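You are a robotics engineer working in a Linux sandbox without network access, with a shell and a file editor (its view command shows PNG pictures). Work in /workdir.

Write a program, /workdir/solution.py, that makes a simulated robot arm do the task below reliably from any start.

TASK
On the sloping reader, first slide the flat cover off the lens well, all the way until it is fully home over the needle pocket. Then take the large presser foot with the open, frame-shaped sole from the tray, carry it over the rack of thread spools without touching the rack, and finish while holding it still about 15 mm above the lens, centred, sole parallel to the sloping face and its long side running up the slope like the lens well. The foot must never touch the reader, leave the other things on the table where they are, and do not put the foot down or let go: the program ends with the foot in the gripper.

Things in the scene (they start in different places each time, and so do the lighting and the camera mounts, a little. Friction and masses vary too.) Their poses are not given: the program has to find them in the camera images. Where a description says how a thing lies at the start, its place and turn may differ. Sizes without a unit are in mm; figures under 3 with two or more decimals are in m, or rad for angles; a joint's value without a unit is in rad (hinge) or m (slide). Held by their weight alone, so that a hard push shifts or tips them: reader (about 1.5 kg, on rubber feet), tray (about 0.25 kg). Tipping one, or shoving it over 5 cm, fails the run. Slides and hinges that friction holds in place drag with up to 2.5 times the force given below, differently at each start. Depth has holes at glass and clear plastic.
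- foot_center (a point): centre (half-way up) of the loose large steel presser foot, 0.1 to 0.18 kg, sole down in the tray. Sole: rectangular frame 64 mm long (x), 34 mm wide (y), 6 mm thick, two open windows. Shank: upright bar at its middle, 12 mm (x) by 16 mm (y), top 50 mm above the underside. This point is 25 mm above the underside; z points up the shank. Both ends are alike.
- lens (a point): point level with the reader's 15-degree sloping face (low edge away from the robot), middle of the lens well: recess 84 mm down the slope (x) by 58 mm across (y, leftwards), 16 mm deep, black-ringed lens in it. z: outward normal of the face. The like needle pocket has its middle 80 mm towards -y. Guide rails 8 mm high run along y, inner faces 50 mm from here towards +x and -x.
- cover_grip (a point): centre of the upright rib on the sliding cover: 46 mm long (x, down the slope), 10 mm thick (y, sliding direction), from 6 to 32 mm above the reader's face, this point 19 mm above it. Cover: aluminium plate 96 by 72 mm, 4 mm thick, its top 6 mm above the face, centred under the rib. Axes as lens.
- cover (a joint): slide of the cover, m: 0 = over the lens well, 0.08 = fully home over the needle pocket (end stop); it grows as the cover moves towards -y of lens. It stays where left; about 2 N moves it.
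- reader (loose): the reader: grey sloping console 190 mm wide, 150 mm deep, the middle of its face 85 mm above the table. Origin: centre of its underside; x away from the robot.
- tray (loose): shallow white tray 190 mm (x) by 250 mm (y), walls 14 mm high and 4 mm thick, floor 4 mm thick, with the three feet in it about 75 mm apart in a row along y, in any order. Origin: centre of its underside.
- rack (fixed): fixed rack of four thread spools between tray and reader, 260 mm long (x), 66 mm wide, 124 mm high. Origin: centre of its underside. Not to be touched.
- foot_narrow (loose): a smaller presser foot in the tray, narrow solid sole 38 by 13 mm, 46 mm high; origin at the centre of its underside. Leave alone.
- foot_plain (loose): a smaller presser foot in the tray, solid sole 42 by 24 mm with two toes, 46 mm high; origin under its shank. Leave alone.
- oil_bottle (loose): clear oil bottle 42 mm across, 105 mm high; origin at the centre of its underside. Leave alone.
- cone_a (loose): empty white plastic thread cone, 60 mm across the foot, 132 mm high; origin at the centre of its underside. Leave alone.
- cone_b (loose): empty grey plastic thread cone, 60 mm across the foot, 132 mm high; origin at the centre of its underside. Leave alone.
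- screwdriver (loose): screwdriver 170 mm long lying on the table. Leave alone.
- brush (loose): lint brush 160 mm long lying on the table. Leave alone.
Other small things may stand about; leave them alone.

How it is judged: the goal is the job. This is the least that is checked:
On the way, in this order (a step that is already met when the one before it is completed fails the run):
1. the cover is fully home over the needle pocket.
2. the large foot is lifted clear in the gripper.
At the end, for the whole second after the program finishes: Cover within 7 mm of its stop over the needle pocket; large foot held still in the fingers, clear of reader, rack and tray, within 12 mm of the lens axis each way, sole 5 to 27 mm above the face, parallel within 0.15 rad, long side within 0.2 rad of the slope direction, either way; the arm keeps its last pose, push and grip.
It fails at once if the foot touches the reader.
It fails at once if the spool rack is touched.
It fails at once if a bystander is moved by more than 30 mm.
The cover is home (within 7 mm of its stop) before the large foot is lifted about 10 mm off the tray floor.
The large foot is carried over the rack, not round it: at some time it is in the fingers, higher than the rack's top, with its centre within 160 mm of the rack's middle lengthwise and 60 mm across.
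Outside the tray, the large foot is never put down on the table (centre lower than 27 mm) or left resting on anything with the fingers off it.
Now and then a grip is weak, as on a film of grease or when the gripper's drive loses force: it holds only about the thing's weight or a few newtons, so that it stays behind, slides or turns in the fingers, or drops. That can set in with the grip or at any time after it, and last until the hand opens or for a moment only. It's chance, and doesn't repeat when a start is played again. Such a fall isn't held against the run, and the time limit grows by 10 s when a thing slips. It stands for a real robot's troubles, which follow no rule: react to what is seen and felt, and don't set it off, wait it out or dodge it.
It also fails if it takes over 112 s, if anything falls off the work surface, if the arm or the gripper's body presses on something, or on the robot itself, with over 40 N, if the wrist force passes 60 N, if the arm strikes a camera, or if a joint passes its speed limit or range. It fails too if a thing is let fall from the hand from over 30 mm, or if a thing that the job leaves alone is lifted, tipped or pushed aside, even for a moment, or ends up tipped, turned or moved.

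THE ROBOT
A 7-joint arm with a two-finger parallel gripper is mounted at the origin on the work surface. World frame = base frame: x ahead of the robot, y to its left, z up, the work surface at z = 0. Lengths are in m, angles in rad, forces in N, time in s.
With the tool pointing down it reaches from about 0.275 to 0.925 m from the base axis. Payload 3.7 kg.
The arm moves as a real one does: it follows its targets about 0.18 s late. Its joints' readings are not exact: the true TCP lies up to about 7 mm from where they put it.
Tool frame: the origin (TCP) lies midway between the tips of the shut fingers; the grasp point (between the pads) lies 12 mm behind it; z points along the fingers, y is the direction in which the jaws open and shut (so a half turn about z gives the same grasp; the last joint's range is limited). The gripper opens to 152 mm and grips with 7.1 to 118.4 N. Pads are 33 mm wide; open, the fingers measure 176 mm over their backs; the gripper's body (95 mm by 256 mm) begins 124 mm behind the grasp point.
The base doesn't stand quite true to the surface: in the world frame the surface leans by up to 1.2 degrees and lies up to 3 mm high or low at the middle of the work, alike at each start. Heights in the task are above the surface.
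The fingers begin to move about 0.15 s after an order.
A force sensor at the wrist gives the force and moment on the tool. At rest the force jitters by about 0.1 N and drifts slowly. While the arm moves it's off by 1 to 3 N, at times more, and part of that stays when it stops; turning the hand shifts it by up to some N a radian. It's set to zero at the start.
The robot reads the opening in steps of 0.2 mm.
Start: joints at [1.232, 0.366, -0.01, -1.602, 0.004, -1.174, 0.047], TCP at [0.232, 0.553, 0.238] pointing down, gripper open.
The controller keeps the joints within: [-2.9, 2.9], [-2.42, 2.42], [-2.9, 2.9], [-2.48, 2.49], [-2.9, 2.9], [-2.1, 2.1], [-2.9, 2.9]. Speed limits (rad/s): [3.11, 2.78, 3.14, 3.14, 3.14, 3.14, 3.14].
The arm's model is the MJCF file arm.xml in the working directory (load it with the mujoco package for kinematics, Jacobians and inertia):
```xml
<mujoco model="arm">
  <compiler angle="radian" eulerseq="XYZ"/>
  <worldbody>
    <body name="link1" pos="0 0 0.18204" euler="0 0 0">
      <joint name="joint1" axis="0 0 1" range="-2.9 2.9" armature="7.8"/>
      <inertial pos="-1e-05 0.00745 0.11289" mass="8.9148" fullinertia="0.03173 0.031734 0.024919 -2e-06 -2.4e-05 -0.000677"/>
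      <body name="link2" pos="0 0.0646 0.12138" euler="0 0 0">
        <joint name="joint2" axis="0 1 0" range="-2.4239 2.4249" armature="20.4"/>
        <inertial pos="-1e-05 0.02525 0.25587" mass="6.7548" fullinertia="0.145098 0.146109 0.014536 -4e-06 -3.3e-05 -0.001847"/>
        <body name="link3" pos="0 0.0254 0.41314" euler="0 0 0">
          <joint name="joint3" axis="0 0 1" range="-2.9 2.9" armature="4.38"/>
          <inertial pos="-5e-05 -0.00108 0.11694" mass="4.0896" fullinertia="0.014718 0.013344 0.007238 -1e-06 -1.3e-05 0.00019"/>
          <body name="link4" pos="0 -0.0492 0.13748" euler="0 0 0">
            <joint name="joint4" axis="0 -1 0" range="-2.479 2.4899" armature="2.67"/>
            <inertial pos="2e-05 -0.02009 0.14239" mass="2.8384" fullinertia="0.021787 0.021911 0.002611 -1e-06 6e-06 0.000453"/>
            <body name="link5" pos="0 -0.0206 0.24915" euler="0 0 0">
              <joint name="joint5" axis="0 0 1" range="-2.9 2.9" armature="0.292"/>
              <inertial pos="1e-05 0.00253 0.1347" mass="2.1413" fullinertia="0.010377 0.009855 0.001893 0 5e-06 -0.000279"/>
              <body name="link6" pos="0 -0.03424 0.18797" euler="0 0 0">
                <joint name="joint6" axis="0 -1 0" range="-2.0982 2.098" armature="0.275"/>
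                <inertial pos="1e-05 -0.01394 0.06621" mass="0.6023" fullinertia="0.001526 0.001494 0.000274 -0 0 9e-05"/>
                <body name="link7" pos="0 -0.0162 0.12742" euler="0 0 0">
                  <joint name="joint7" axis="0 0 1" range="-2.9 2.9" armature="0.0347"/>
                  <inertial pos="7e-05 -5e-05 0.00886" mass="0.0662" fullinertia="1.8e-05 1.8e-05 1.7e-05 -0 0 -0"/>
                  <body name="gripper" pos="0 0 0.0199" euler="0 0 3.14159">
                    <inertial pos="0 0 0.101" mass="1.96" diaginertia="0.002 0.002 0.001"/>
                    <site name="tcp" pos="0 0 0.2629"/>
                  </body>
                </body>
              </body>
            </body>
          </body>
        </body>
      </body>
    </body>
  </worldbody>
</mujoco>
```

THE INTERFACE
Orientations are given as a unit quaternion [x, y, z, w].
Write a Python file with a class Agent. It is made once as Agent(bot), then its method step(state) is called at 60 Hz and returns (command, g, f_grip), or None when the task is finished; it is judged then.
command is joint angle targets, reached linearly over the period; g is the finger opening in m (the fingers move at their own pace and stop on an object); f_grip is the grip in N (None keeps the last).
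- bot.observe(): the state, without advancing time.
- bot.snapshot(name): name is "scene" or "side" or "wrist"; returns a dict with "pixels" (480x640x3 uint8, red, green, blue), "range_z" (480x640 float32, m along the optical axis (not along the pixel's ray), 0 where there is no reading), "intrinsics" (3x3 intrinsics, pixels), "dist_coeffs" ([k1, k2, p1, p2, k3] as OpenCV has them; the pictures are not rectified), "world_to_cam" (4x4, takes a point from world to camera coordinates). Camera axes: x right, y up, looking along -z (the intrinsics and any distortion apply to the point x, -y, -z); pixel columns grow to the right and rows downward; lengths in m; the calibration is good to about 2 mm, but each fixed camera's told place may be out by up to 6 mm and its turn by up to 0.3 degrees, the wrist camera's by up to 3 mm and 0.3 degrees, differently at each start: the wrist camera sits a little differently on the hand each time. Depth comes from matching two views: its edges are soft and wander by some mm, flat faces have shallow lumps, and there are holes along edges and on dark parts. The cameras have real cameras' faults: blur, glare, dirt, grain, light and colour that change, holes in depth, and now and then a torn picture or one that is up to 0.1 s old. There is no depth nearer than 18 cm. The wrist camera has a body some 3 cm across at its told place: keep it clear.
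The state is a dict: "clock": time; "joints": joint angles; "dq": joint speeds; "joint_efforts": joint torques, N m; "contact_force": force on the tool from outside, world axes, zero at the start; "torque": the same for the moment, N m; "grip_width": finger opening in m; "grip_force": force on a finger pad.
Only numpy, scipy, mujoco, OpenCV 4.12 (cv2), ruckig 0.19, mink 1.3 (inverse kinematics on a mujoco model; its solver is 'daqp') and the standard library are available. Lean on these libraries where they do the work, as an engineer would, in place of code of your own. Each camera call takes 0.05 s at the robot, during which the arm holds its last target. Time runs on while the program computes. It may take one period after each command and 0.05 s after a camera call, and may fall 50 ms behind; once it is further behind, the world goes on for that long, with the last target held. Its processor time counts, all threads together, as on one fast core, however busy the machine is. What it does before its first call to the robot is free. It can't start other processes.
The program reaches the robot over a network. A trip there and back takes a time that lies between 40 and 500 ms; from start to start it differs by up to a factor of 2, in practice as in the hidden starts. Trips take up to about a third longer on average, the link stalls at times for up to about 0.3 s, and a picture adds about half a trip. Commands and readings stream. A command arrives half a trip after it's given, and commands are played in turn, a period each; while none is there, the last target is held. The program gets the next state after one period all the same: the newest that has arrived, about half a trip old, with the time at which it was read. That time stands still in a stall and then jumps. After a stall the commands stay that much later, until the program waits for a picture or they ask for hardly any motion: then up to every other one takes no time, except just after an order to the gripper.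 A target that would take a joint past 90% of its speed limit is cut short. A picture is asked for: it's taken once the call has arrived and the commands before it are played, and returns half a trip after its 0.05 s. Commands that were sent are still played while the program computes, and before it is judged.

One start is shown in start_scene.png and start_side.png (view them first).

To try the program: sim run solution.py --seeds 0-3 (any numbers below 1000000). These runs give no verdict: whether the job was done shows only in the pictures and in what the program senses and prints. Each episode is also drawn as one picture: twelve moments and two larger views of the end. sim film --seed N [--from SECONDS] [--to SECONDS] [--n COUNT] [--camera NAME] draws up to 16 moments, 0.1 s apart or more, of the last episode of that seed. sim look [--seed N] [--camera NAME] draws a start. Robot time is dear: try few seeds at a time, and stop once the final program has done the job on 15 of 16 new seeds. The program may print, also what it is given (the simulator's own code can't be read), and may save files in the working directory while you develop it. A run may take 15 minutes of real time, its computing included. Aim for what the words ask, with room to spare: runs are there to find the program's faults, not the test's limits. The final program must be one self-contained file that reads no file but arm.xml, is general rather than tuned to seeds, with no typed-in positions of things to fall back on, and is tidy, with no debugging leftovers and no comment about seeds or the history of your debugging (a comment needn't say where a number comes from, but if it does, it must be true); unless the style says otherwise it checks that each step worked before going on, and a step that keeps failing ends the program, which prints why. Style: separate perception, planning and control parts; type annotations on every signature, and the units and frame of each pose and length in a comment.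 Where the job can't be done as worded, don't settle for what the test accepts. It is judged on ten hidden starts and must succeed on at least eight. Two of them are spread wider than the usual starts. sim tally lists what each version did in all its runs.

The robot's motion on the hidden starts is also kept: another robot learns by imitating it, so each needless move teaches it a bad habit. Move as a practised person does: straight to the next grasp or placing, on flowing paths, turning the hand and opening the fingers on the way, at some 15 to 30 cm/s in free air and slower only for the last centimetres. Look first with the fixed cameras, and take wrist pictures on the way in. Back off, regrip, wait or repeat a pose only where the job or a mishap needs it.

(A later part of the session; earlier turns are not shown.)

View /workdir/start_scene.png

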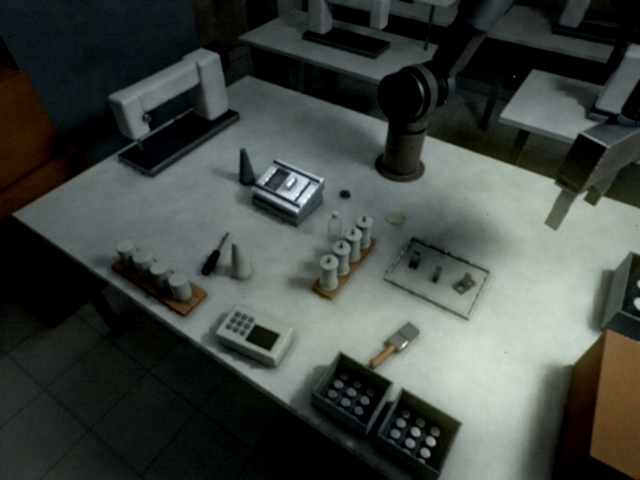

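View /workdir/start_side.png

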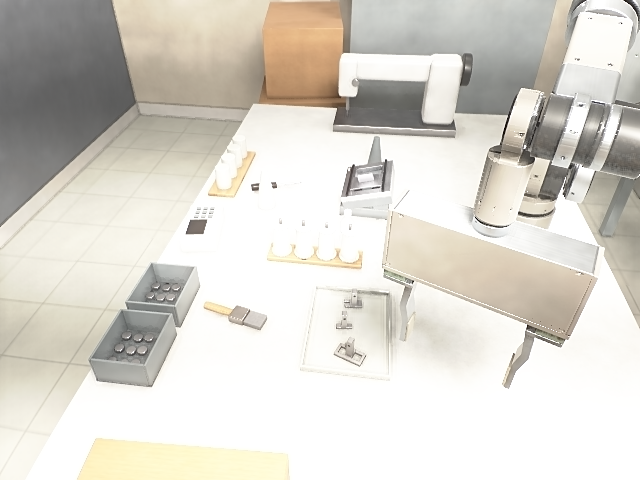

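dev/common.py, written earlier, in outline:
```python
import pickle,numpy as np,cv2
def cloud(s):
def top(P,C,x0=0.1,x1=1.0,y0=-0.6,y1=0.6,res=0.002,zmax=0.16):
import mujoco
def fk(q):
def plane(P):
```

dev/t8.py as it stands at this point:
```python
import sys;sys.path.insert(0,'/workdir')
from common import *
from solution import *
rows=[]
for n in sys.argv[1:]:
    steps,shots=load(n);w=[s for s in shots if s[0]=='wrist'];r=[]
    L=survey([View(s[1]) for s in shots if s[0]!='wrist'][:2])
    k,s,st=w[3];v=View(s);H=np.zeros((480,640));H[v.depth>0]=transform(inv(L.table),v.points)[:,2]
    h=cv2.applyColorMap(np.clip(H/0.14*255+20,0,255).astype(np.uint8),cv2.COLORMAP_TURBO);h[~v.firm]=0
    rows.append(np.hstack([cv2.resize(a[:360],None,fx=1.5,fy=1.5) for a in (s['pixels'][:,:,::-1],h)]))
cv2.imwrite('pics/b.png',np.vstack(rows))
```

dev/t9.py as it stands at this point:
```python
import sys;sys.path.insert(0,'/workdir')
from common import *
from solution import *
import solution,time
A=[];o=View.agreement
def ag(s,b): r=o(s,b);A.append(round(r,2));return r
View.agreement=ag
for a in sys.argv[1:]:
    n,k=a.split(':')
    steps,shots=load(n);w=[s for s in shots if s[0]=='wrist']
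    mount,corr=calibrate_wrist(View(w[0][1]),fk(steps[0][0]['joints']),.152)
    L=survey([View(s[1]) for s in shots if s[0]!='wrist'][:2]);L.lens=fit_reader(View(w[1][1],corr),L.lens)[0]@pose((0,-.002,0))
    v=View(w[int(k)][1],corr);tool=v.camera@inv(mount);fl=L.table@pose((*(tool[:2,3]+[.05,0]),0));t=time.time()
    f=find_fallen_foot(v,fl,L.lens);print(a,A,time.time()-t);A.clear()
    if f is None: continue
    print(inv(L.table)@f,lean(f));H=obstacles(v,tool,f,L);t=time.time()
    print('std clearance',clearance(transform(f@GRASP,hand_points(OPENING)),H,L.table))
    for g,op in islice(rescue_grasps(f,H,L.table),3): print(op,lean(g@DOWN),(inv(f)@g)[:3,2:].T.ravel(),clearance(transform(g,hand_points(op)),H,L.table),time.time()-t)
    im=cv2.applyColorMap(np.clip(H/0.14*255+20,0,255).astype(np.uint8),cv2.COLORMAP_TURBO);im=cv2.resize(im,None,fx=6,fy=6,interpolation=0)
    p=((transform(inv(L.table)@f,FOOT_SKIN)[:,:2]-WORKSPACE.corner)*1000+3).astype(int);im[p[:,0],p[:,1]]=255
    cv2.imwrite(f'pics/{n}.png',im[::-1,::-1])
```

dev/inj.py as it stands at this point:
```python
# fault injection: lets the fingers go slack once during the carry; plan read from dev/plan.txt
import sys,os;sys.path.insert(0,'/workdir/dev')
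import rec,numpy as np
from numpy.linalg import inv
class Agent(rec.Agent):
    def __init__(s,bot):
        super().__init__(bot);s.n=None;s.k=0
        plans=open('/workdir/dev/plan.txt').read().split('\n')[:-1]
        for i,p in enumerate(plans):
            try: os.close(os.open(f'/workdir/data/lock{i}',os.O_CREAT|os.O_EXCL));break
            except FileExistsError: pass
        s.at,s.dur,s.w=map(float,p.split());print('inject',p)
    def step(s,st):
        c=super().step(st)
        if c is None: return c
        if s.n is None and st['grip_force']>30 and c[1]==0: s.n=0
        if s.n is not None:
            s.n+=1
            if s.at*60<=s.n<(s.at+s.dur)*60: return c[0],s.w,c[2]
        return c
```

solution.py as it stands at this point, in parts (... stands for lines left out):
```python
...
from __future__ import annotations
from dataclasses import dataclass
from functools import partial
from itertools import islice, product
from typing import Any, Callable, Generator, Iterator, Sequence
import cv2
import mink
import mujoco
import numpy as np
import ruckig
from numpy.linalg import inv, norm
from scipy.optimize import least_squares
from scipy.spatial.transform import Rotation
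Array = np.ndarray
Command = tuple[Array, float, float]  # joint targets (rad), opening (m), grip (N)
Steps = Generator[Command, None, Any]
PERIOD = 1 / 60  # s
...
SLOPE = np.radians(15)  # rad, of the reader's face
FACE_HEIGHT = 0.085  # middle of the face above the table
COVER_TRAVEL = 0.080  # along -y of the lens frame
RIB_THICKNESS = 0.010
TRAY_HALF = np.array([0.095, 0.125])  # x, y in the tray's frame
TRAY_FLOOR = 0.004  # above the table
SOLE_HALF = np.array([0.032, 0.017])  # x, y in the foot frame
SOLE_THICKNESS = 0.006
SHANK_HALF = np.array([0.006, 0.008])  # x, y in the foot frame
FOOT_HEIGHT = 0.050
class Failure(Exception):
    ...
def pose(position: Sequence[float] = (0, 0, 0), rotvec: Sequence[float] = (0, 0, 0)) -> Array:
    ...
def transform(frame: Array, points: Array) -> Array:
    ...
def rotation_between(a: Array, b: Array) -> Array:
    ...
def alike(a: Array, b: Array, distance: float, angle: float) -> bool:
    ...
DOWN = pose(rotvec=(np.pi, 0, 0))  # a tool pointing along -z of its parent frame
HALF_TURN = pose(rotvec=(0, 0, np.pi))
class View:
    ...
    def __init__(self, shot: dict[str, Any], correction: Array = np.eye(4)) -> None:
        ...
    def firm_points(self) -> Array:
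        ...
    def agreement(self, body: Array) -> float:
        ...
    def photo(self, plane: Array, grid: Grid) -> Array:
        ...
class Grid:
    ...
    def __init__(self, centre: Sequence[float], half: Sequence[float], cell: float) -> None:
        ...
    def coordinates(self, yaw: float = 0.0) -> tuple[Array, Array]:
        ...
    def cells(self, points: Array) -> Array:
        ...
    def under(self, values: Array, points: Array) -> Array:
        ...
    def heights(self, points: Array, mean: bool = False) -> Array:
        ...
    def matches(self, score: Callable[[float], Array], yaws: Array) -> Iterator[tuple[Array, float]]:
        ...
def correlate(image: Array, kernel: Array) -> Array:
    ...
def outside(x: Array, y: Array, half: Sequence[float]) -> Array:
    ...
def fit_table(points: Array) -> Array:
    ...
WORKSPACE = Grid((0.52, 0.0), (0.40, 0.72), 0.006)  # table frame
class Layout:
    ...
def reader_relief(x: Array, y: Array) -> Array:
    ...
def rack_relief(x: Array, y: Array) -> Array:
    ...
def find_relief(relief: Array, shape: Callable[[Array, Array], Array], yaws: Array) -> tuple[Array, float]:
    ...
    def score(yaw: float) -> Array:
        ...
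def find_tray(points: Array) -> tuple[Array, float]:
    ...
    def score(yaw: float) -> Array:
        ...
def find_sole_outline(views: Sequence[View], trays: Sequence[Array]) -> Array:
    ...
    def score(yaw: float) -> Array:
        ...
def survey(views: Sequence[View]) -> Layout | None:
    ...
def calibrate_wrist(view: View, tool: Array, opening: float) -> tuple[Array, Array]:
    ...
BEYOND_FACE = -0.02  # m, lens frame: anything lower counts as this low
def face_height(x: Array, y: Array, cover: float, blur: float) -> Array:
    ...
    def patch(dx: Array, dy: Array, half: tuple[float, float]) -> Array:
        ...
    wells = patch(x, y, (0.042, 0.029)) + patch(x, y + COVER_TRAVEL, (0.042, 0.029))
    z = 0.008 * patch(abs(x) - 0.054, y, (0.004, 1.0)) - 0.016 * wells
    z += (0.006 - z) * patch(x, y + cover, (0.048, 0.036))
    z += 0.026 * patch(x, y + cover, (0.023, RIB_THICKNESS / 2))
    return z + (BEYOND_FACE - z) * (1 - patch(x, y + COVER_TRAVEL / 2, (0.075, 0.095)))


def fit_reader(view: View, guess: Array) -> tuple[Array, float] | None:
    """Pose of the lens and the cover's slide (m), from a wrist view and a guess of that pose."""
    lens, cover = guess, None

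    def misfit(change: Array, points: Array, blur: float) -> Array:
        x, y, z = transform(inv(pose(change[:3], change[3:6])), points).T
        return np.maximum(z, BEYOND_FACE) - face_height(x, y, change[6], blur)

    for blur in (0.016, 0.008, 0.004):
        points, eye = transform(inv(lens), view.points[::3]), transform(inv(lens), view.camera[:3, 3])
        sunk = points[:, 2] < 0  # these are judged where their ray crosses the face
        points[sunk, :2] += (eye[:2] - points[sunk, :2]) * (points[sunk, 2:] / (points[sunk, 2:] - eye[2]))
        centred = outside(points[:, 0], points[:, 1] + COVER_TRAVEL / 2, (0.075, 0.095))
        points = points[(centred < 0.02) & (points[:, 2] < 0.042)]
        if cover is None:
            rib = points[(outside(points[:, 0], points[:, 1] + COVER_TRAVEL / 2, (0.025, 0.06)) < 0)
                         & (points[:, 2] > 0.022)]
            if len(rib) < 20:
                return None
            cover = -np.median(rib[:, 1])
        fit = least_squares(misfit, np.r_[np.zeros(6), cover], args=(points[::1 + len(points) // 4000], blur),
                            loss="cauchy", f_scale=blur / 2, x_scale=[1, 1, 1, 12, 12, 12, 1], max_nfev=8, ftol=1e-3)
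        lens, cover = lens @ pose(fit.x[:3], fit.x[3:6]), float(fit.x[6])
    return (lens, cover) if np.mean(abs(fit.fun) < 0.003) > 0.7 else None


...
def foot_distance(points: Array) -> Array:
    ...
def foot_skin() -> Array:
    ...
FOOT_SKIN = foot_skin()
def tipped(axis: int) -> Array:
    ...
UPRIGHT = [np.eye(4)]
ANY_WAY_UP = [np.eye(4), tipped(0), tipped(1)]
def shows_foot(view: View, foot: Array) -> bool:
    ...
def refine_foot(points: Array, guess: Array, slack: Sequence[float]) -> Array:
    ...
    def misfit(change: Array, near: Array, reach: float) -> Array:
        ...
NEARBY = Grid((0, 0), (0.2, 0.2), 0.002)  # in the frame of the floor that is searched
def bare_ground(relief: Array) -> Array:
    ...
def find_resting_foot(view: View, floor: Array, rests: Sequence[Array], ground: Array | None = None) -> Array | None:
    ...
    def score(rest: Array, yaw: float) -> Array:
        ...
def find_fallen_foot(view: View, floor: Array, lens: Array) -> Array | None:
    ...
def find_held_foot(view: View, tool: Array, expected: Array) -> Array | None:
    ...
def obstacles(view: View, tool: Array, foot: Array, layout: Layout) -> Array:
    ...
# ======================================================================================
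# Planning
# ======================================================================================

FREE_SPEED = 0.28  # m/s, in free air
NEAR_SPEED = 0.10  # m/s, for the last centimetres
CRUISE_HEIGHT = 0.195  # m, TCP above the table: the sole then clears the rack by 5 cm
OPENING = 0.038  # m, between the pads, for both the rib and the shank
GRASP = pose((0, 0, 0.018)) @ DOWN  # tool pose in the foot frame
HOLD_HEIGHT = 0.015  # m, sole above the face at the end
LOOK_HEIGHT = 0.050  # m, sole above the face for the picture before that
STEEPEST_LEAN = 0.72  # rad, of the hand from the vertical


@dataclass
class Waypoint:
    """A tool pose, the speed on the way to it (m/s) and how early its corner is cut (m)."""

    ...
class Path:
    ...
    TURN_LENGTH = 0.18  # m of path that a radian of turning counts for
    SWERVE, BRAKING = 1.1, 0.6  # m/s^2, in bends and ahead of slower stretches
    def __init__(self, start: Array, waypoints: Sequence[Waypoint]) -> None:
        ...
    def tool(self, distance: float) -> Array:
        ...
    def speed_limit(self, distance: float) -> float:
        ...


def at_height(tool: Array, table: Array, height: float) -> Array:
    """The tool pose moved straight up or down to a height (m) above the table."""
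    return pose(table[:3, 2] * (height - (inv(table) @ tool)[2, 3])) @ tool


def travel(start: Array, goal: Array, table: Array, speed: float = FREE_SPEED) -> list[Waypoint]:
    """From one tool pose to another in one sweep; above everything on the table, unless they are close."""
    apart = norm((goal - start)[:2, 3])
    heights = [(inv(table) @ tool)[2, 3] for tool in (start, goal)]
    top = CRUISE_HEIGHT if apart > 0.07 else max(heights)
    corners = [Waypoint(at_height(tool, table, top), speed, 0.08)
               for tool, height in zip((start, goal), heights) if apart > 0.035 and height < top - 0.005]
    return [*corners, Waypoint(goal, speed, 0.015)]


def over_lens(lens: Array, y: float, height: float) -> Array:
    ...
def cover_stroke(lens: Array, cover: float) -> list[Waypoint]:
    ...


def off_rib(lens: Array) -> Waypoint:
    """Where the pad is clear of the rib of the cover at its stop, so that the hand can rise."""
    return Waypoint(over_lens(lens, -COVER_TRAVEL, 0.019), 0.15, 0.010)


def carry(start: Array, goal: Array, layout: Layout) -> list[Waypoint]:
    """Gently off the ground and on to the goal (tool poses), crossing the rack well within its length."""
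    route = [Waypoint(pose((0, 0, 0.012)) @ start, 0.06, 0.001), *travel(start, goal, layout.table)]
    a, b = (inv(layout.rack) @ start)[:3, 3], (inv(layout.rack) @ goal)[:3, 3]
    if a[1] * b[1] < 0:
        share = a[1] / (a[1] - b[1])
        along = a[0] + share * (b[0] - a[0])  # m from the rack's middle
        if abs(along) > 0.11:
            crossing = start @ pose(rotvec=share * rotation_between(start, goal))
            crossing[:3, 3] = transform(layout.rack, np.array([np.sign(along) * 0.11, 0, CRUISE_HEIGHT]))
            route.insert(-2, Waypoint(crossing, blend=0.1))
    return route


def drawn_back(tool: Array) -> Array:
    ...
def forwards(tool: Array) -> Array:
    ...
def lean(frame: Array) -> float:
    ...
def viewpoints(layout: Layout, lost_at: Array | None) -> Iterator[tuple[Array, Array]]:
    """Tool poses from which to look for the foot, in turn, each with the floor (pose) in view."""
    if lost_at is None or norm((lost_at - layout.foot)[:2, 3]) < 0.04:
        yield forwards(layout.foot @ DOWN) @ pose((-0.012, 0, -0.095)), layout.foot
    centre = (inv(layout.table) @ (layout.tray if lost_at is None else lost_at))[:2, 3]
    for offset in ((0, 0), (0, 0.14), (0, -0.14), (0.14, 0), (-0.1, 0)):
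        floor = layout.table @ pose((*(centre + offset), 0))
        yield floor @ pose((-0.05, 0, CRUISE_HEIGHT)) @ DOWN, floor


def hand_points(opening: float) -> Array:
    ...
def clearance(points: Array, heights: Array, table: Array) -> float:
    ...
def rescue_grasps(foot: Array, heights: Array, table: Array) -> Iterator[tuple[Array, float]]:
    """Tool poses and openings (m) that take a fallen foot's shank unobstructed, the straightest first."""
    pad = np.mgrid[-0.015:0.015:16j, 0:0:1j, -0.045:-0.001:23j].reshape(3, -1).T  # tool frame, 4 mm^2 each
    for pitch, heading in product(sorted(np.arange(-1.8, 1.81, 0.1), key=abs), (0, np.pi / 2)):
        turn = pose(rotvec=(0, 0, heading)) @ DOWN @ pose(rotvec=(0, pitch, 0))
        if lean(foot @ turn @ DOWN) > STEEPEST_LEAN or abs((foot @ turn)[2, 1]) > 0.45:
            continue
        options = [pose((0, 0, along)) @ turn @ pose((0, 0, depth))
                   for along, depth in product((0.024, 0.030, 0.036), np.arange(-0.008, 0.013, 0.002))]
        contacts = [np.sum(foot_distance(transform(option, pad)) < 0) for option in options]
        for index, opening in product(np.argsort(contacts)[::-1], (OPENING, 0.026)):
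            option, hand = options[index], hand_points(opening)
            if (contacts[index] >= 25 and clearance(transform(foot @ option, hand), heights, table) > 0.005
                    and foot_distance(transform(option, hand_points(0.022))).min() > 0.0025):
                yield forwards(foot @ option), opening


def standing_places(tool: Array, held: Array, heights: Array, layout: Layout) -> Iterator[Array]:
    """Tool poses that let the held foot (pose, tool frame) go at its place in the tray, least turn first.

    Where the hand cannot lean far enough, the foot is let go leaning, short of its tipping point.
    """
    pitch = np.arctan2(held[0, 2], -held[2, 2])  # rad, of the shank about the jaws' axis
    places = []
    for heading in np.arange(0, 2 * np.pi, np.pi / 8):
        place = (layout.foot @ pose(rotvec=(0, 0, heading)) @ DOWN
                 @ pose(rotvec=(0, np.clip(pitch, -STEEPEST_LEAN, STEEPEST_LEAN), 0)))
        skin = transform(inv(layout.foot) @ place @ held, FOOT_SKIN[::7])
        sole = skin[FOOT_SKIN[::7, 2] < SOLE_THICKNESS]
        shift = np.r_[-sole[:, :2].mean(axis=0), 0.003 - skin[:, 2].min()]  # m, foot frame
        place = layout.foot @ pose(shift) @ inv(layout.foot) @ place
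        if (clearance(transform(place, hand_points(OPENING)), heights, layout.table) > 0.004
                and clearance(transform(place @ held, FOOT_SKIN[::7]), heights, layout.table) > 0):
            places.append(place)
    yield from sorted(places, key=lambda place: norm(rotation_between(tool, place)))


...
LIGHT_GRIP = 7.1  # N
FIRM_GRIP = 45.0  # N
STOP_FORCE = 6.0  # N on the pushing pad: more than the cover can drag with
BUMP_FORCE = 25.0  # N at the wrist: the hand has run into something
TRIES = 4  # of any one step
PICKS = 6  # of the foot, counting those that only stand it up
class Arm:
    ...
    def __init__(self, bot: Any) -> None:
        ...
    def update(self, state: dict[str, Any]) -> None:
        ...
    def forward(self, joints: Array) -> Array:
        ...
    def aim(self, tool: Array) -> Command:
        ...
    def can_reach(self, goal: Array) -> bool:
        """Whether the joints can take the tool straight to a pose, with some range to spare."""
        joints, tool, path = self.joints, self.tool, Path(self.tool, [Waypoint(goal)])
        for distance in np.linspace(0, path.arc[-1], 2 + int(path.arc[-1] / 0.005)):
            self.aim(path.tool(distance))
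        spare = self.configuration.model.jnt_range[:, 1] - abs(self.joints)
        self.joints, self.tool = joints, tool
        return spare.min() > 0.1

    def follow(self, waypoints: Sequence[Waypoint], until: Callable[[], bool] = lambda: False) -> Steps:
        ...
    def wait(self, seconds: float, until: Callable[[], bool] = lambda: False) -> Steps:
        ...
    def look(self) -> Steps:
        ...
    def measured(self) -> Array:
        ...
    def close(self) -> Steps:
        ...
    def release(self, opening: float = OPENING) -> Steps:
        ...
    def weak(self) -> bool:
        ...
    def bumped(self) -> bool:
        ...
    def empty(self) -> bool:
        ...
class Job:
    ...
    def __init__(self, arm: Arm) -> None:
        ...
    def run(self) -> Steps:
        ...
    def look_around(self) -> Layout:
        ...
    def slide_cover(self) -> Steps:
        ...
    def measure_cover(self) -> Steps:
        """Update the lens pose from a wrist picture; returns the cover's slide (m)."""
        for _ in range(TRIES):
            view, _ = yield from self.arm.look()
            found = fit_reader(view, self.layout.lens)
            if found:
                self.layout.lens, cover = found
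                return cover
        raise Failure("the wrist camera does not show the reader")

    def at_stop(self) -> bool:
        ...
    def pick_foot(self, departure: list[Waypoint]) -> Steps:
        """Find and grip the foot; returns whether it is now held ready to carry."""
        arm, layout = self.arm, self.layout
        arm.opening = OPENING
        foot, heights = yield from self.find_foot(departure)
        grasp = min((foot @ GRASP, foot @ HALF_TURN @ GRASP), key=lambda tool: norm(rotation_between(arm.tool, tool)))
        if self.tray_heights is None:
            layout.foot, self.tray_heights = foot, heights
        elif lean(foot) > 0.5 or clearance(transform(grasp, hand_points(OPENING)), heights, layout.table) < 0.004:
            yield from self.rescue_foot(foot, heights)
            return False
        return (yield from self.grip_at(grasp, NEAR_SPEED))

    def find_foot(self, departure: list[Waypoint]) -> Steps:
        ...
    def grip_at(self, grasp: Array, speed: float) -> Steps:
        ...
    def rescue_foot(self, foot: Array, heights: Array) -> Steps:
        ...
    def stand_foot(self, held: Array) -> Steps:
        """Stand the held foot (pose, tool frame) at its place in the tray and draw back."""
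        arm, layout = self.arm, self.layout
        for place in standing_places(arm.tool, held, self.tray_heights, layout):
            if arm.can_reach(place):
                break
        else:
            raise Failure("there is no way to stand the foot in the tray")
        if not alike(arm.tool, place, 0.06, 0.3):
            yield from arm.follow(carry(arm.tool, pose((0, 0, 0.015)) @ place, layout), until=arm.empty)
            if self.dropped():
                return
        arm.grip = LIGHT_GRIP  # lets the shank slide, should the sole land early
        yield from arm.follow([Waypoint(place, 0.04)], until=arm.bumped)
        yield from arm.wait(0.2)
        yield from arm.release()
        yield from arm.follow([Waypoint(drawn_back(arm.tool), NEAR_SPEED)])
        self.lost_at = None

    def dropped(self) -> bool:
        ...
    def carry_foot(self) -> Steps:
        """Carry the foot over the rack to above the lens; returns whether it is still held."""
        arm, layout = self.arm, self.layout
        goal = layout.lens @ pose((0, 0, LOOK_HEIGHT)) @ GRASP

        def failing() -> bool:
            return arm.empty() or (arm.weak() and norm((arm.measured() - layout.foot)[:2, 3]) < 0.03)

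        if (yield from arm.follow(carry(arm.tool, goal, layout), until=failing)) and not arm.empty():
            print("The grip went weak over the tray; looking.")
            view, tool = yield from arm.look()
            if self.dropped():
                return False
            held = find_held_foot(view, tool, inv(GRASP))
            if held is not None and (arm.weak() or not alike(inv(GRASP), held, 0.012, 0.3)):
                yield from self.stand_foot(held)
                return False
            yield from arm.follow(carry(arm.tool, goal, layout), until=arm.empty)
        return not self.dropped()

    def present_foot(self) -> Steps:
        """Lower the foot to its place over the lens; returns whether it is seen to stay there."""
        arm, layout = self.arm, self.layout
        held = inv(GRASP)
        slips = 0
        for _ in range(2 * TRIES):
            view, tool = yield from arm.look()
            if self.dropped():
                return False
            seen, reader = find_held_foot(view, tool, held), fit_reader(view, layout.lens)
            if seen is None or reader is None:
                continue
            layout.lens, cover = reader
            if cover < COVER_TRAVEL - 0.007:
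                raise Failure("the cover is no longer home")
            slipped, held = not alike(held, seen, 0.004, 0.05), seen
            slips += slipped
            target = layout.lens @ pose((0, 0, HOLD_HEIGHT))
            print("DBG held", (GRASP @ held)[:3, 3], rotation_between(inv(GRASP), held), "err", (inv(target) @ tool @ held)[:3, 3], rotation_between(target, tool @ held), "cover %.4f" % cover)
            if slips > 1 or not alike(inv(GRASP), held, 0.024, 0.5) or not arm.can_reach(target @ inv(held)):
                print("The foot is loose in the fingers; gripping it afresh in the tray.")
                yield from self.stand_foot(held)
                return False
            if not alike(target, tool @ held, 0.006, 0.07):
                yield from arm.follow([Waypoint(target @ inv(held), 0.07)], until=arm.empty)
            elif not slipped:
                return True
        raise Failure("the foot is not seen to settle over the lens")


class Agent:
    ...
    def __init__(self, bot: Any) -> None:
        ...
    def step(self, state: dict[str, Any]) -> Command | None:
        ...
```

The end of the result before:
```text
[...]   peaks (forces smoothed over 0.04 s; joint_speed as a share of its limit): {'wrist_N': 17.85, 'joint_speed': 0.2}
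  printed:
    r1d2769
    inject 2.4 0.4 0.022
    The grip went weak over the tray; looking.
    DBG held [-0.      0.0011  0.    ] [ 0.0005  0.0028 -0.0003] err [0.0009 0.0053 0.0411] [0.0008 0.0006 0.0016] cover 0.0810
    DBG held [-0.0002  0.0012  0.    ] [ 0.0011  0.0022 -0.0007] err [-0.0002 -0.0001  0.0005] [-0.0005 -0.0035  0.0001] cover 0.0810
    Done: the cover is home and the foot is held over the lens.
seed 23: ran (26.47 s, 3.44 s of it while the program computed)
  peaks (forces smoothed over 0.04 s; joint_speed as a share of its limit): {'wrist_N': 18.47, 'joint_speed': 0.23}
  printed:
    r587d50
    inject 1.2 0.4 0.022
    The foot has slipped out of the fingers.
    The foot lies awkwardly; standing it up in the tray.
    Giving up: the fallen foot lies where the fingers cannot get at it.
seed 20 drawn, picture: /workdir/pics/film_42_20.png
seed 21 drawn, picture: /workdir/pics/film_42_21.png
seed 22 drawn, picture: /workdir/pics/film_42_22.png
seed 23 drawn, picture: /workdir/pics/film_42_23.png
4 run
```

```bash
cd /workdir; python - <<'E'
import sys;sys.path.insert(0,'dev')
from common import *
steps,shots=load('r1d2769');k=[i for i,(s,c) in enumerate(steps) if s['grip_force']>20][0]
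print([(round(s['clock'],2),round(s['grip_force'],1),round(s['grip_width']*1000,1),round(fk(s['joints'])[2,3]*1000)) for s,c in steps[k-2:k+200:4]])
E
python dev/t8.py r5057ec r8e4a13 r587d50; OMP_NUM_THREADS=1 python dev/t9.py r5057ec:3 r587d50:3
```

View /workdir/pics/b.png

View /workdir/pics/film_42_21.png

```text
[(14.52, 0.0, 20.7, 18), (14.58, 45.0, 15.6, 18), (14.63, 45.0, 15.6, 18), (14.7, 45.0, 15.6, 18), (14.77, 15.4, 15.9, 18), (14.79, 11.0, 15.9, 18), (14.79, 11.0, 15.9, 18), (14.99, 9.2, 15.9, 18), (15.06, 9.2, 15.9, 18), (15.84, 9.2, 15.9, 32), (15.97, 9.2, 15.9, 33), (16.03, 9.2, 15.9, 33), (16.1, 9.2, 15.9, 33), (16.17, 9.2, 15.9, 33), (16.2, 9.2, 15.9, 33), (16.27, 7.1, 15.9, 33), (16.36, 7.1, 15.9, 33), (16.43, 7.1, 15.9, 34), (16.49, 7.1, 15.9, 34), (16.55, 7.1, 15.9, 35), (16.62, 7.1, 15.9, 35), (16.66, 7.1, 15.9, 34), (16.73, 7.1, 16.1, 32), (16.79, 7.1, 16.1, 30), (16.88, 45.0, 15.6, 30), (16.94, 45.0, 15.6, 30), (17.02, 0.0, 17.2, 29), (17.08, 0.0, 28.1, 29), (17.18, 0.0, 36.8, 28), (17.25, 0.0, 37.7, 28), (17.28, 0.0, 38.0, 27), (17.35, 0.0, 38.0, 27), (17.42, 0.0, 38.0, 27), (17.51, 0.0, 38.0, 27), (17.57, 0.0, 38.0, 27), (17.64, 0.0, 38.0, 26), (17.71, 0.0, 38.0, 26), (17.78, 0.0, 38.0, 27), (17.85, 0.0, 38.0, 27), (17.91, 0.0, 38.0, 28), (17.98, 0.0, 38.0, 34), (18.04, 0.0, 38.0, 42), (18.05, 0.0, 38.0, 43), (18.1, 0.0, 38.0, 50), (18.17, 0.0, 38.0, 58), (18.31, 0.0, 33.1, 71), (18.36, 0.0, 26.2, 74), (18.41, 0.0, 23.5, 75), (18.48, 0.0, 22.3, 76), (18.56, 0.0, 22.1, 81), (18.62, 0.0, 22.1, 86)]
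r5057ec:3 [0.92, 0.94] 0.6622869968414307
[[-0.9957 -0.0916  0.0124  0.3523]
 [ 0.0916 -0.9958  0.0023 -0.0741]
 [ 0.0121  0.0034  0.9999 -0.0052]
 [ 0.      0.      0.      1.    ]] 0.02293565418120141
std clearance -0.08788682604931086
r587d50:3 [0.09, 0.93, 0.51] 1.0026984214782715
[[-0.4268  0.3841  0.8187  0.4149]
 [ 0.8695 -0.0747  0.4883  0.1165]
 [ 0.2487  0.9202 -0.3021  0.028 ]
 [ 0.      0.      0.      1.    ]] 1.877685073513309
std clearance -0.16447219234231328
```

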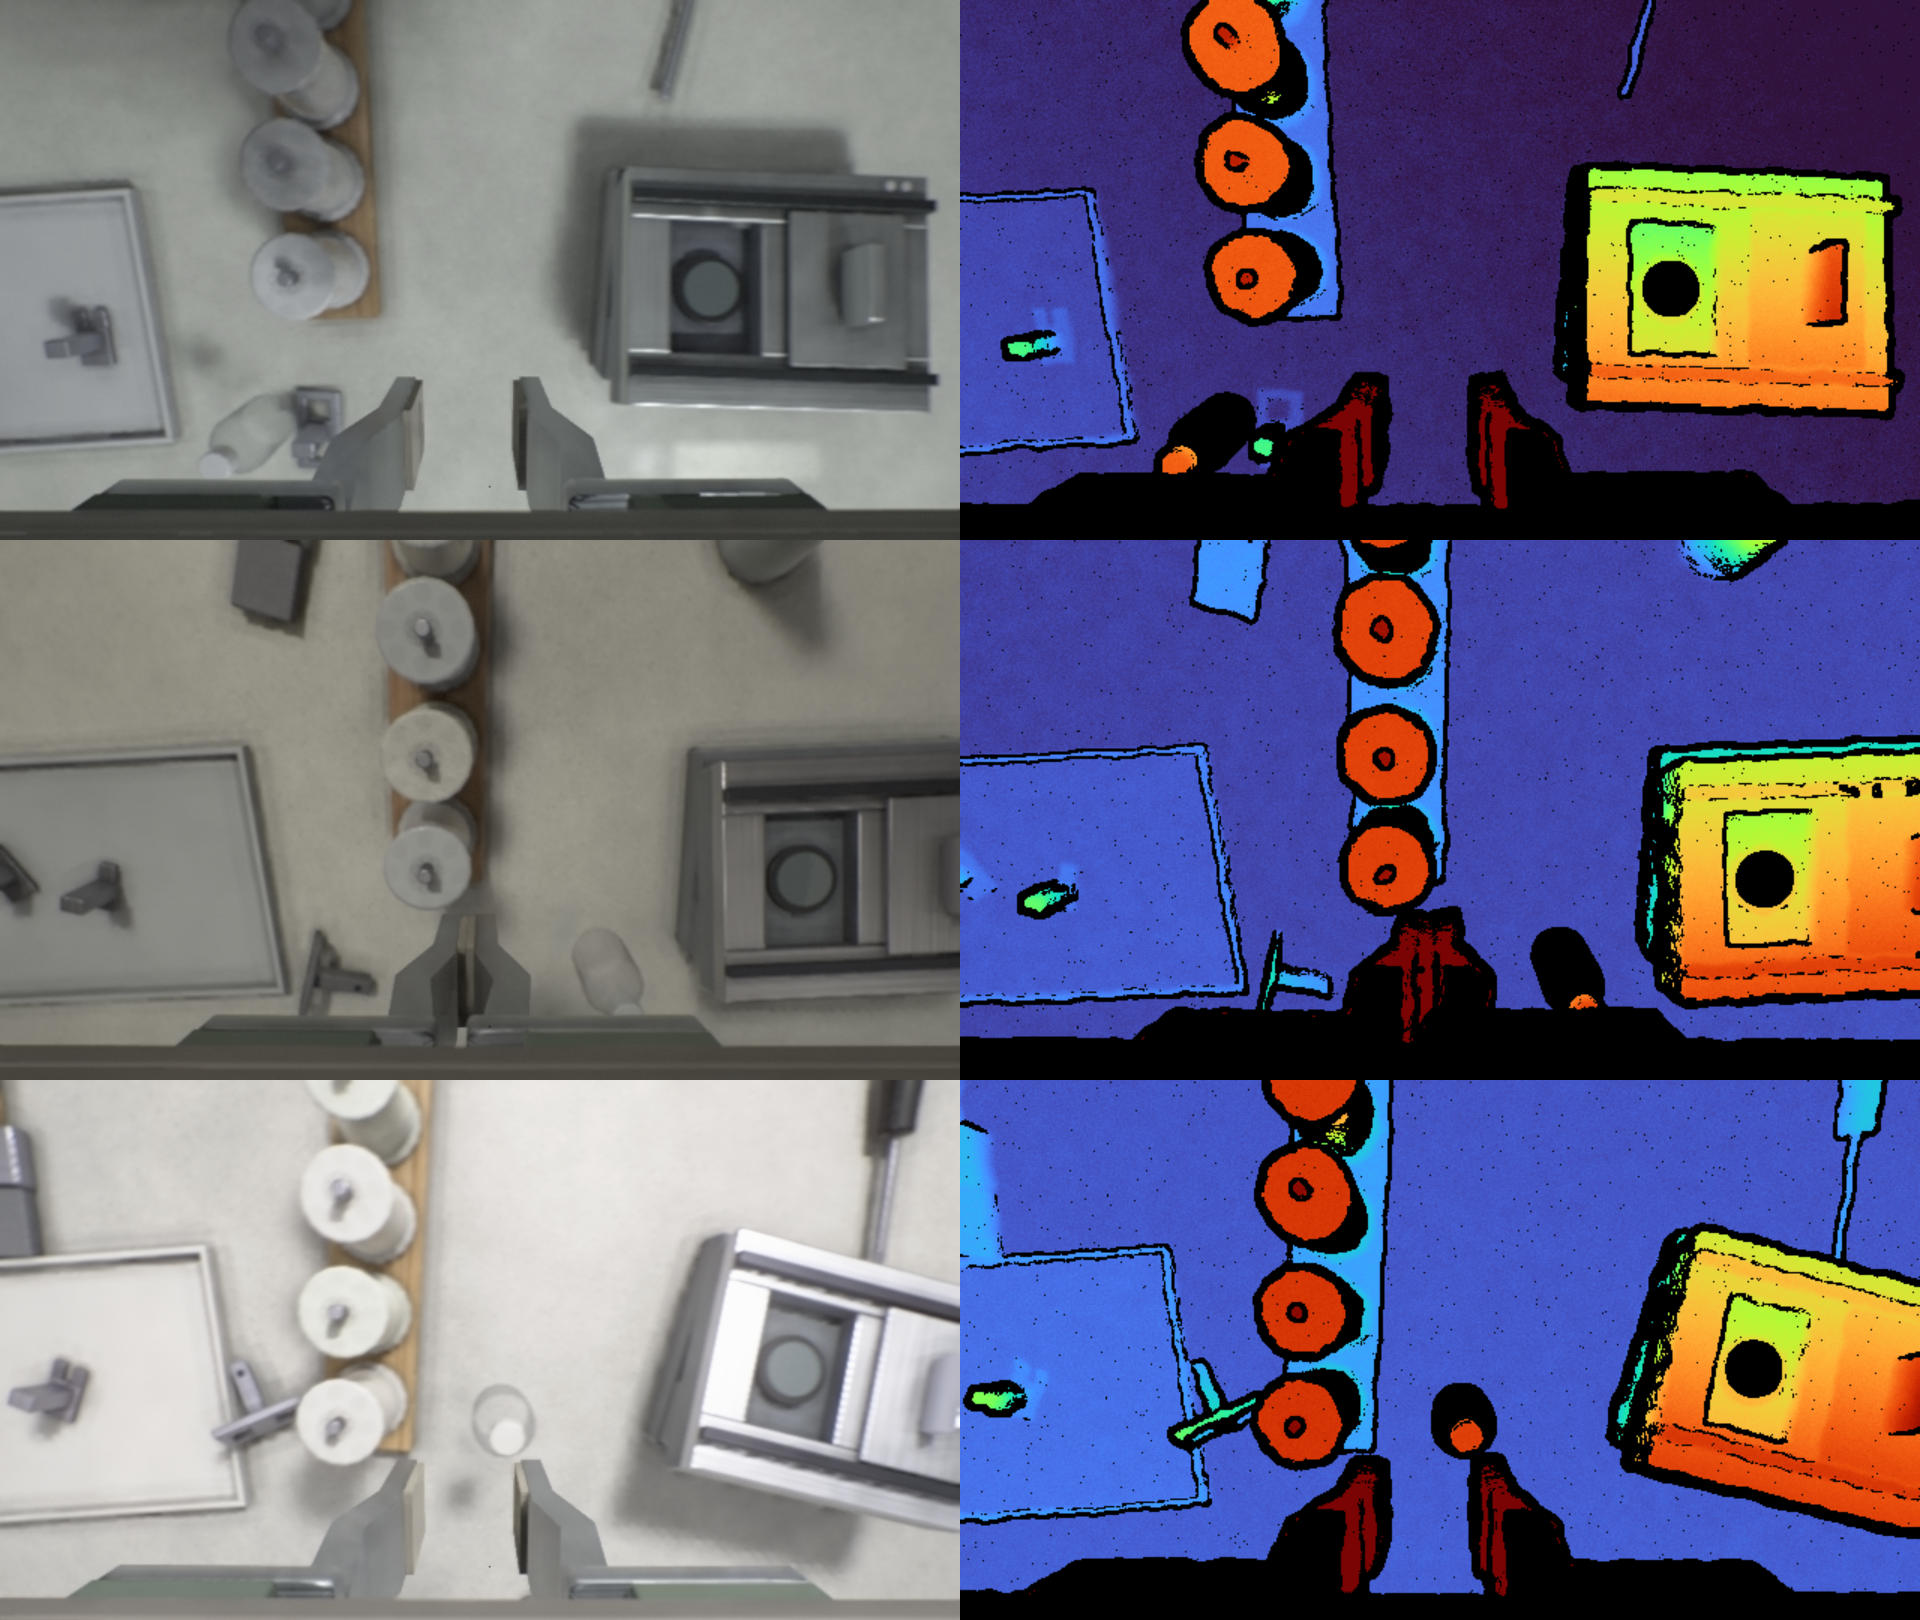

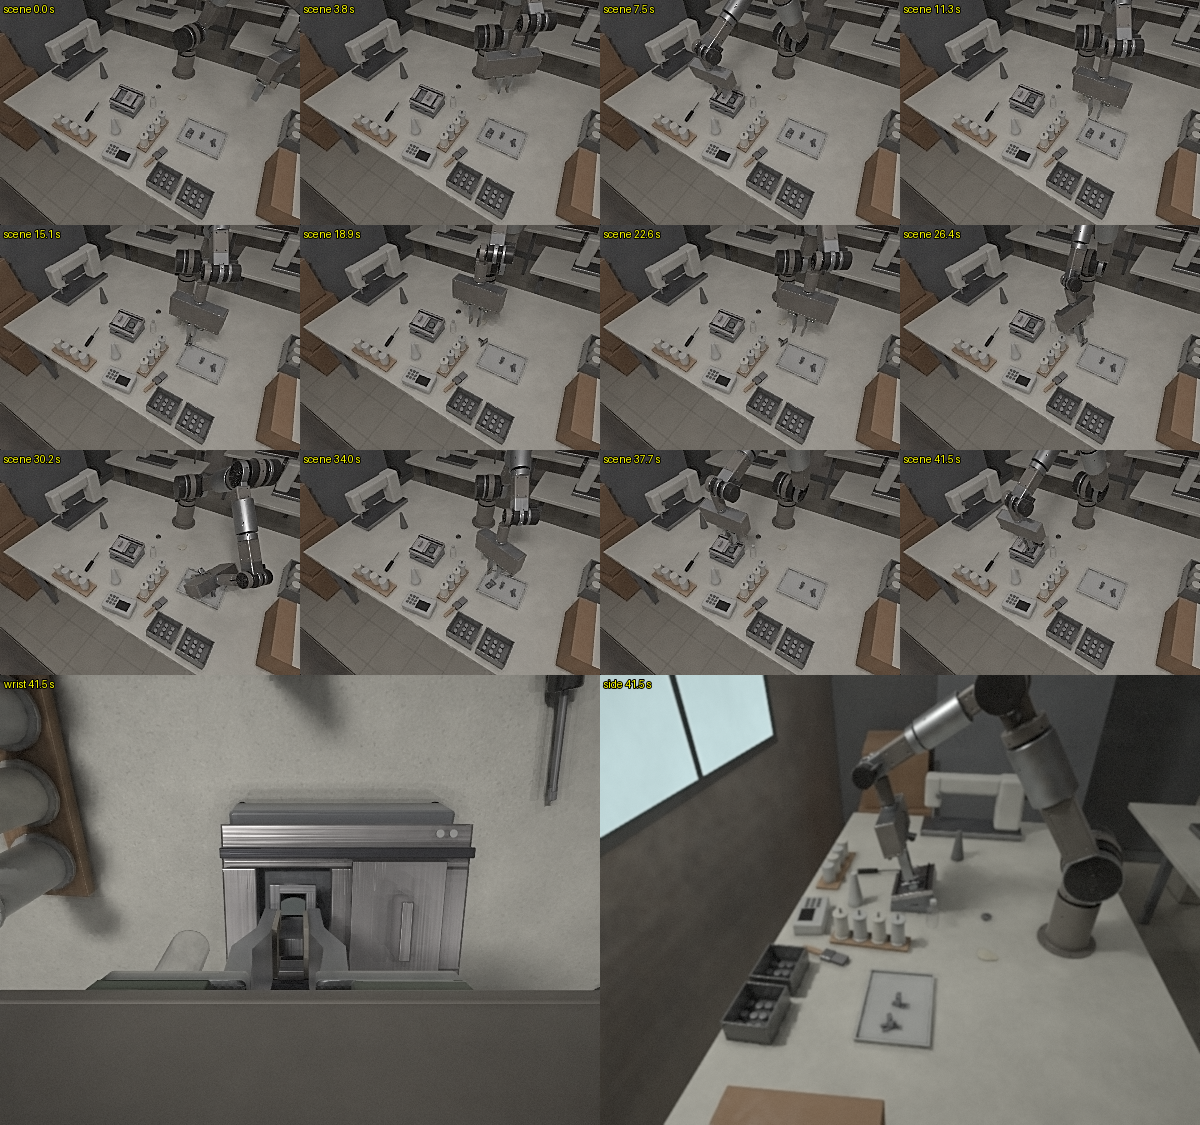

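```bash
cd /workdir; python - <<'E'
s=open('solution.py').read()
def rep(a,b):
    global s
    assert a in s,a
    s=s.replace(a,b)
# reader fit with several guesses
rep('''def fit_reader(view: View, guess: Array) -> tuple[Array, float] | None:
    """Pose of the lens and the cover's slide (m), from a wrist view and a guess of that pose."""
''','''def fit_reader(view: View, guess: Array) -> tuple[Array, float, float]:
    """From a close guess of the lens pose: that pose, the cover's slide (m) and the share of points that fit."""
''')
rep('''            if len(rib) < 20:
                return None
''','''            if len(rib) < 20:
                return guess, 0.0, 0.0
''')
rep('''    return (lens, cover) if np.mean(abs(fit.fun) < 0.003) > 0.7 else None
''','''    return lens, cover, float(np.mean(abs(fit.fun) < 0.003))


def find_reader(view: View, guess: Array) -> tuple[Array, float] | None:
    """Pose of the lens and the cover's slide (m), even if the reader is some way off the guess."""
    fits = []
    for x, y in ((0, 0), (0, -0.02), (0, 0.02), (0.015, 0), (-0.015, 0), (0, -0.04)):  # m, lens frame
        fits.append(fit_reader(view, guess @ pose((x, y, 0))))
        if fits[-1][2] > 0.82:
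            break
    lens, cover, share = max(fits, key=lambda fit: fit[2])
    return (lens, cover) if share > 0.7 else None
''')
rep("found = fit_reader(view","found = find_reader(view");rep("held), fit_reader(view","held), find_reader(view")
# travel / carry
rep("speed: float = FREE_SPEED) -> list[Waypoint]:\n    \"\"\"From one tool pose to another in one sweep; above everything on the table, unless they are close.\"\"\"\n    apart = norm((goal - start)[:2, 3])",
"speed: float = FREE_SPEED) -> list[Waypoint]:\n    \"\"\"From one tool pose to another in one sweep; above everything on the table, unless they are close.\"\"\"\n    apart = norm((goal - start)[:2, 3]) + 0.1 * (norm(goal[:3, 2] - start[:3, 2]) > 0.4)  # m; tilting needs room too")
rep('''    """Gently off the ground and on to the goal (tool poses), crossing the rack well within its length."""
    route = [Waypoint(pose((0, 0, 0.012)) @ start, 0.06, 0.001), *travel(start, goal, layout.table)]
''','''    """From one tool pose to another, crossing the rack well within its length."""
    route = travel(start, goal, layout.table)
''')
rep('''def carry(''','''def lift_off(grasp: Array) -> Waypoint:
    """The gentle first centimetre up from a tool pose."""
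    return Waypoint(pose((0, 0, 0.012)) @ grasp, 0.06, 0.001)


def carry(''')
rep('''        if (yield from arm.follow(carry(arm.tool, goal, layout), until=failing)) and not arm.empty():
''','''        stopped = yield from arm.follow([lift_off(arm.tool), *carry(arm.tool, goal, layout)], until=failing)
        if stopped and not arm.empty():
''')
rep('''        yield floor @ pose((-0.05, 0, CRUISE_HEIGHT)) @ DOWN, floor
''','''        tool = floor @ pose((-0.08, 0, CRUISE_HEIGHT)) @ DOWN  # the camera is ahead of the fingers
        tool[:2, 3] *= max(1.0, NEAREST_REACH / norm(tool[:2, 3]))
        yield tool, floor
''')
rep("STEEPEST_LEAN = 0.72","NEAREST_REACH = 0.31  # m, of the TCP from the base axis\nSTEEPEST_LEAN = 0.72")
rep("OPENING = 0.038  # m, between the pads, for both the rib and the shank\n","OPENING = 0.038  # m, between the pads, for both the rib and the shank\nNARROW_OPENING = 0.026  # m, for the shank where something stands close\n")
rep("(OPENING, 0.026)","(OPENING, NARROW_OPENING)")
rep('''        options = [pose((0, 0, along)) @ turn @ pose((0, 0, depth))
                   for along, depth in product((0.024, 0.030, 0.036), np.arange(-0.008, 0.013, 0.002))]
''','''        options = [pose((0, 0, along)) @ turn @ pose((aside, 0, depth))  # tool poses, foot frame
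                   for along, aside, depth in product((0.028, 0.036), (0, -0.011, 0.011), np.arange(-0.009, 0.013, 0.003))]
''')
rep('''            option, hand = options[index], hand_points(opening)
            if (contacts[index] >= 25 and clearance(transform(foot @ option, hand), heights, table) > 0.005
                    and foot_distance(transform(option, hand_points(0.022))).min() > 0.0025):
                yield forwards(foot @ option), opening
''','''            tool = foot @ options[index]
            if (contacts[index] >= 25 and clearance(transform(tool, hands[opening]), heights, table) > 0.005
                    and foot_distance(transform(options[index], hands[0.022])).min() > 0.0025):
                yield forwards(tool), opening
''')
rep('''    for pitch, heading in product(sorted''','''    hands = {opening: hand_points(opening) for opening in (OPENING, NARROW_OPENING, 0.022)}
    for pitch, heading in product(sorted''')
rep('''        self.joints, self.tool = joints, tool
        return spare.min() > 0.1''','''        arrived = alike(self.forward(self.joints), goal, 0.002, 0.02)
        self.joints, self.tool = joints, tool
        return arrived and spare.min() > 0.1''')
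rep('''        if self.tray_heights is None:
            layout.foot, self.tray_heights = foot, heights
        elif lean(foot) > 0.5 or clearance(transform(grasp, hand_points(OPENING)), heights, layout.table) < 0.004:
            yield from self.rescue_foot(foot, heights)
            return False
''','''        clear = [opening for opening in (OPENING, NARROW_OPENING)
                 if clearance(transform(grasp, hand_points(opening)), heights, layout.table) > 0.004]
        if self.tray_heights is None:
            layout.foot, self.tray_heights = foot, heights
        elif lean(foot) > 0.5 or not clear or not arm.can_reach(grasp):
            yield from self.rescue_foot(foot, heights)
            return False
        arm.opening = max(clear, default=NARROW_OPENING)
''')
rep('''def standing_places(tool: Array, held: Array, heights: Array, layout: Layout) -> Iterator[Array]:''','''def standing_places(tool: Array, held: Array, heights: Array, layout: Layout) -> list[Array]:''')
rep("    yield from sorted(places","    return sorted(places")
rep('''        for place in standing_places(arm.tool, held, self.tray_heights, layout):
            if arm.can_reach(place):
                break
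        else:
''','''        place = next(filter(arm.can_reach, standing_places(arm.tool, held, self.tray_heights, layout)), None)
        if place is None:
''')
open('solution.py','w').write(s)
E
sed -i 's/fit_reader/find_reader/' dev/t*.py;  OMP_NUM_THREADS=1 python dev/t9.py r5057ec:3 r587d50:3 r54730f:3
printf "1.6 0.08 0.018\n1.6 0.13 0.018\n2.9 0.4 0.022\n4.0 0.1 0.018\n" > dev/plan.txt; rm -f data/lock*; sim run dev/inj.py --seeds 24-27
```

```text
r5057ec:3 [0.92, 0.94] 0.5733230113983154
[[-0.9957 -0.0916  0.0124  0.3523]
 [ 0.0916 -0.9958  0.0023 -0.0741]
 [ 0.0121  0.0034  0.9999 -0.0052]
 [ 0.      0.      0.      1.    ]] 0.02293565418120141
std clearance -0.08788682604931086
r587d50:3 [0.09, 0.93, 0.51] 1.1958317756652832
[[-0.4268  0.3841  0.8187  0.4149]
 [ 0.8695 -0.0747  0.4883  0.1165]
 [ 0.2487  0.9202 -0.3021  0.028 ]
 [ 0.      0.      0.      1.    ]] 1.877685073513309
std clearance -0.16447219234231328
r54730f:3 [0.89, 0.9] 0.5250978469848633
[[-0.9191 -0.0805 -0.3858  0.4235]
 [-0.394   0.176   0.9021 -0.0622]
 [-0.0047  0.9811 -0.1935  0.0116]
 [ 0.      0.      0.      1.    ]] 1.74848352828433
std clearance -0.1521949196924992
0.038 0.6485021824527784 [-0.     -0.8912 -0.4536 -0.      0.005   0.0262] 0.006967811698321276 0.010547399520874023
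0.026 0.6485021824527784 [-0.     -0.8912 -0.4536 -0.      0.005   0.0262] 0.006605464625876336 0.011090993881225586
0.038 0.6485021824527784 [-0.     -0.8912 -0.4536  0.      0.0053  0.0307] 0.006183605394621924 0.01151585578918457
seed 24: ran (38.43 s, 6.41 s of it while the program computed)
  peaks (forces smoothed over 0.04 s; joint_speed as a share of its limit): {'wrist_N': 10.36, 'joint_speed': 0.22}
  printed:
    r7792d1
    inject 1.6 0.13 0.018
    The foot has slipped out of the fingers.
    Giving up: the large foot is nowhere to be seen.
seed 25: ran (47.8 s, 2.85 s of it while the program computed)
  peaks (forces smoothed over 0.04 s; joint_speed as a share of its limit): {'wrist_N': 11.21, 'joint_speed': 0.47}
  printed:
    ra7387d
    inject 2.9 0.4 0.022
    The foot has slipped out of the fingers.
    The foot lies awkwardly; standing it up in the tray.
    DBG held [-0.0007 -0.0005 -0.0002] [-0.0013 -0.002  -0.    ] err [-0.0022  0.0049  0.0406] [ 0.0005 -0.0041  0.0031] cover 0.0807
    DBG held [-0.001  -0.0008 -0.0002] [-0.0019  0.0014  0.0005] err [-0.0005  0.0006  0.0019] [-0.0032  0.0026  0.0045] cover 0.0806
    Done: the cover is home and the foot is held over the lens.
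seed 26: ran (30.83 s, 1.11 s of it while the program computed)
  peaks (forces smoothed over 0.04 s; joint_speed as a share of its limit): {'wrist_N': 30.64, 'joint_speed': 0.27}
  printed:
    r0e7ace
    inject 4.0 0.1 0.018
    DBG held [0.0005 0.0013 0.0002] [ 0.0025 -0.0004 -0.0012] err [0.0006 0.0055 0.0402] [ 0.002  -0.0029 -0.0007] cover 0.0806
    The foot has slipped out of the fingers.
    DBG held [-0.0013 -0.0024 -0.0001] [-0.0001  0.0002 -0.0004] err [-0.0022 -0.0026  0.0331] [ 0.0007  0.0007 -0.0014] cover 0.0805
    DBG held [-0.0016  0.0001  0.0001] [ 0.0003  0.0046 -0.0014] err [-0.      0.003   0.0023] [-0.0011  0.0045 -0.0009] cover 0.0806
    Done: the cover is home and the foot is held over the lens.
seed 27: ran (40.44 s, 1.48 s of it while the program computed)
  peaks (forces smoothed over 0.04 s; joint_speed as a share of its limit): {'wrist_N': 15.99, 'joint_speed': 0.62}
  printed:
    rc4ecfb
    inject 1.6 0.08 0.018
    The foot has slipped out of the fingers.
    The foot lies awkwardly; standing it up in the tray.
    DBG held [-0.0008  0.0018  0.0006] [-0.0013 -0.0025 -0.0003] err [-0.0009  0.0055  0.041 ] [-0.0032 -0.003  -0.0012] cover 0.0803
    DBG held [-0.0009  0.0015  0.0006] [-0.001   0.0001 -0.0006] err [-0.0004 -0.0006  0.0028] [-0.0018  0.0014 -0.0044] cover 0.0801
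    Done: the cover is home and the foot is held over the lens.
seed 24 drawn, picture: /workdir/pics/film_46_24.png
seed 25 drawn, picture: /workdir/pics/film_46_25.png
seed 26 drawn, picture: /workdir/pics/film_46_26.png
seed 27 drawn, picture: /workdir/pics/film_46_27.png
4 run
```

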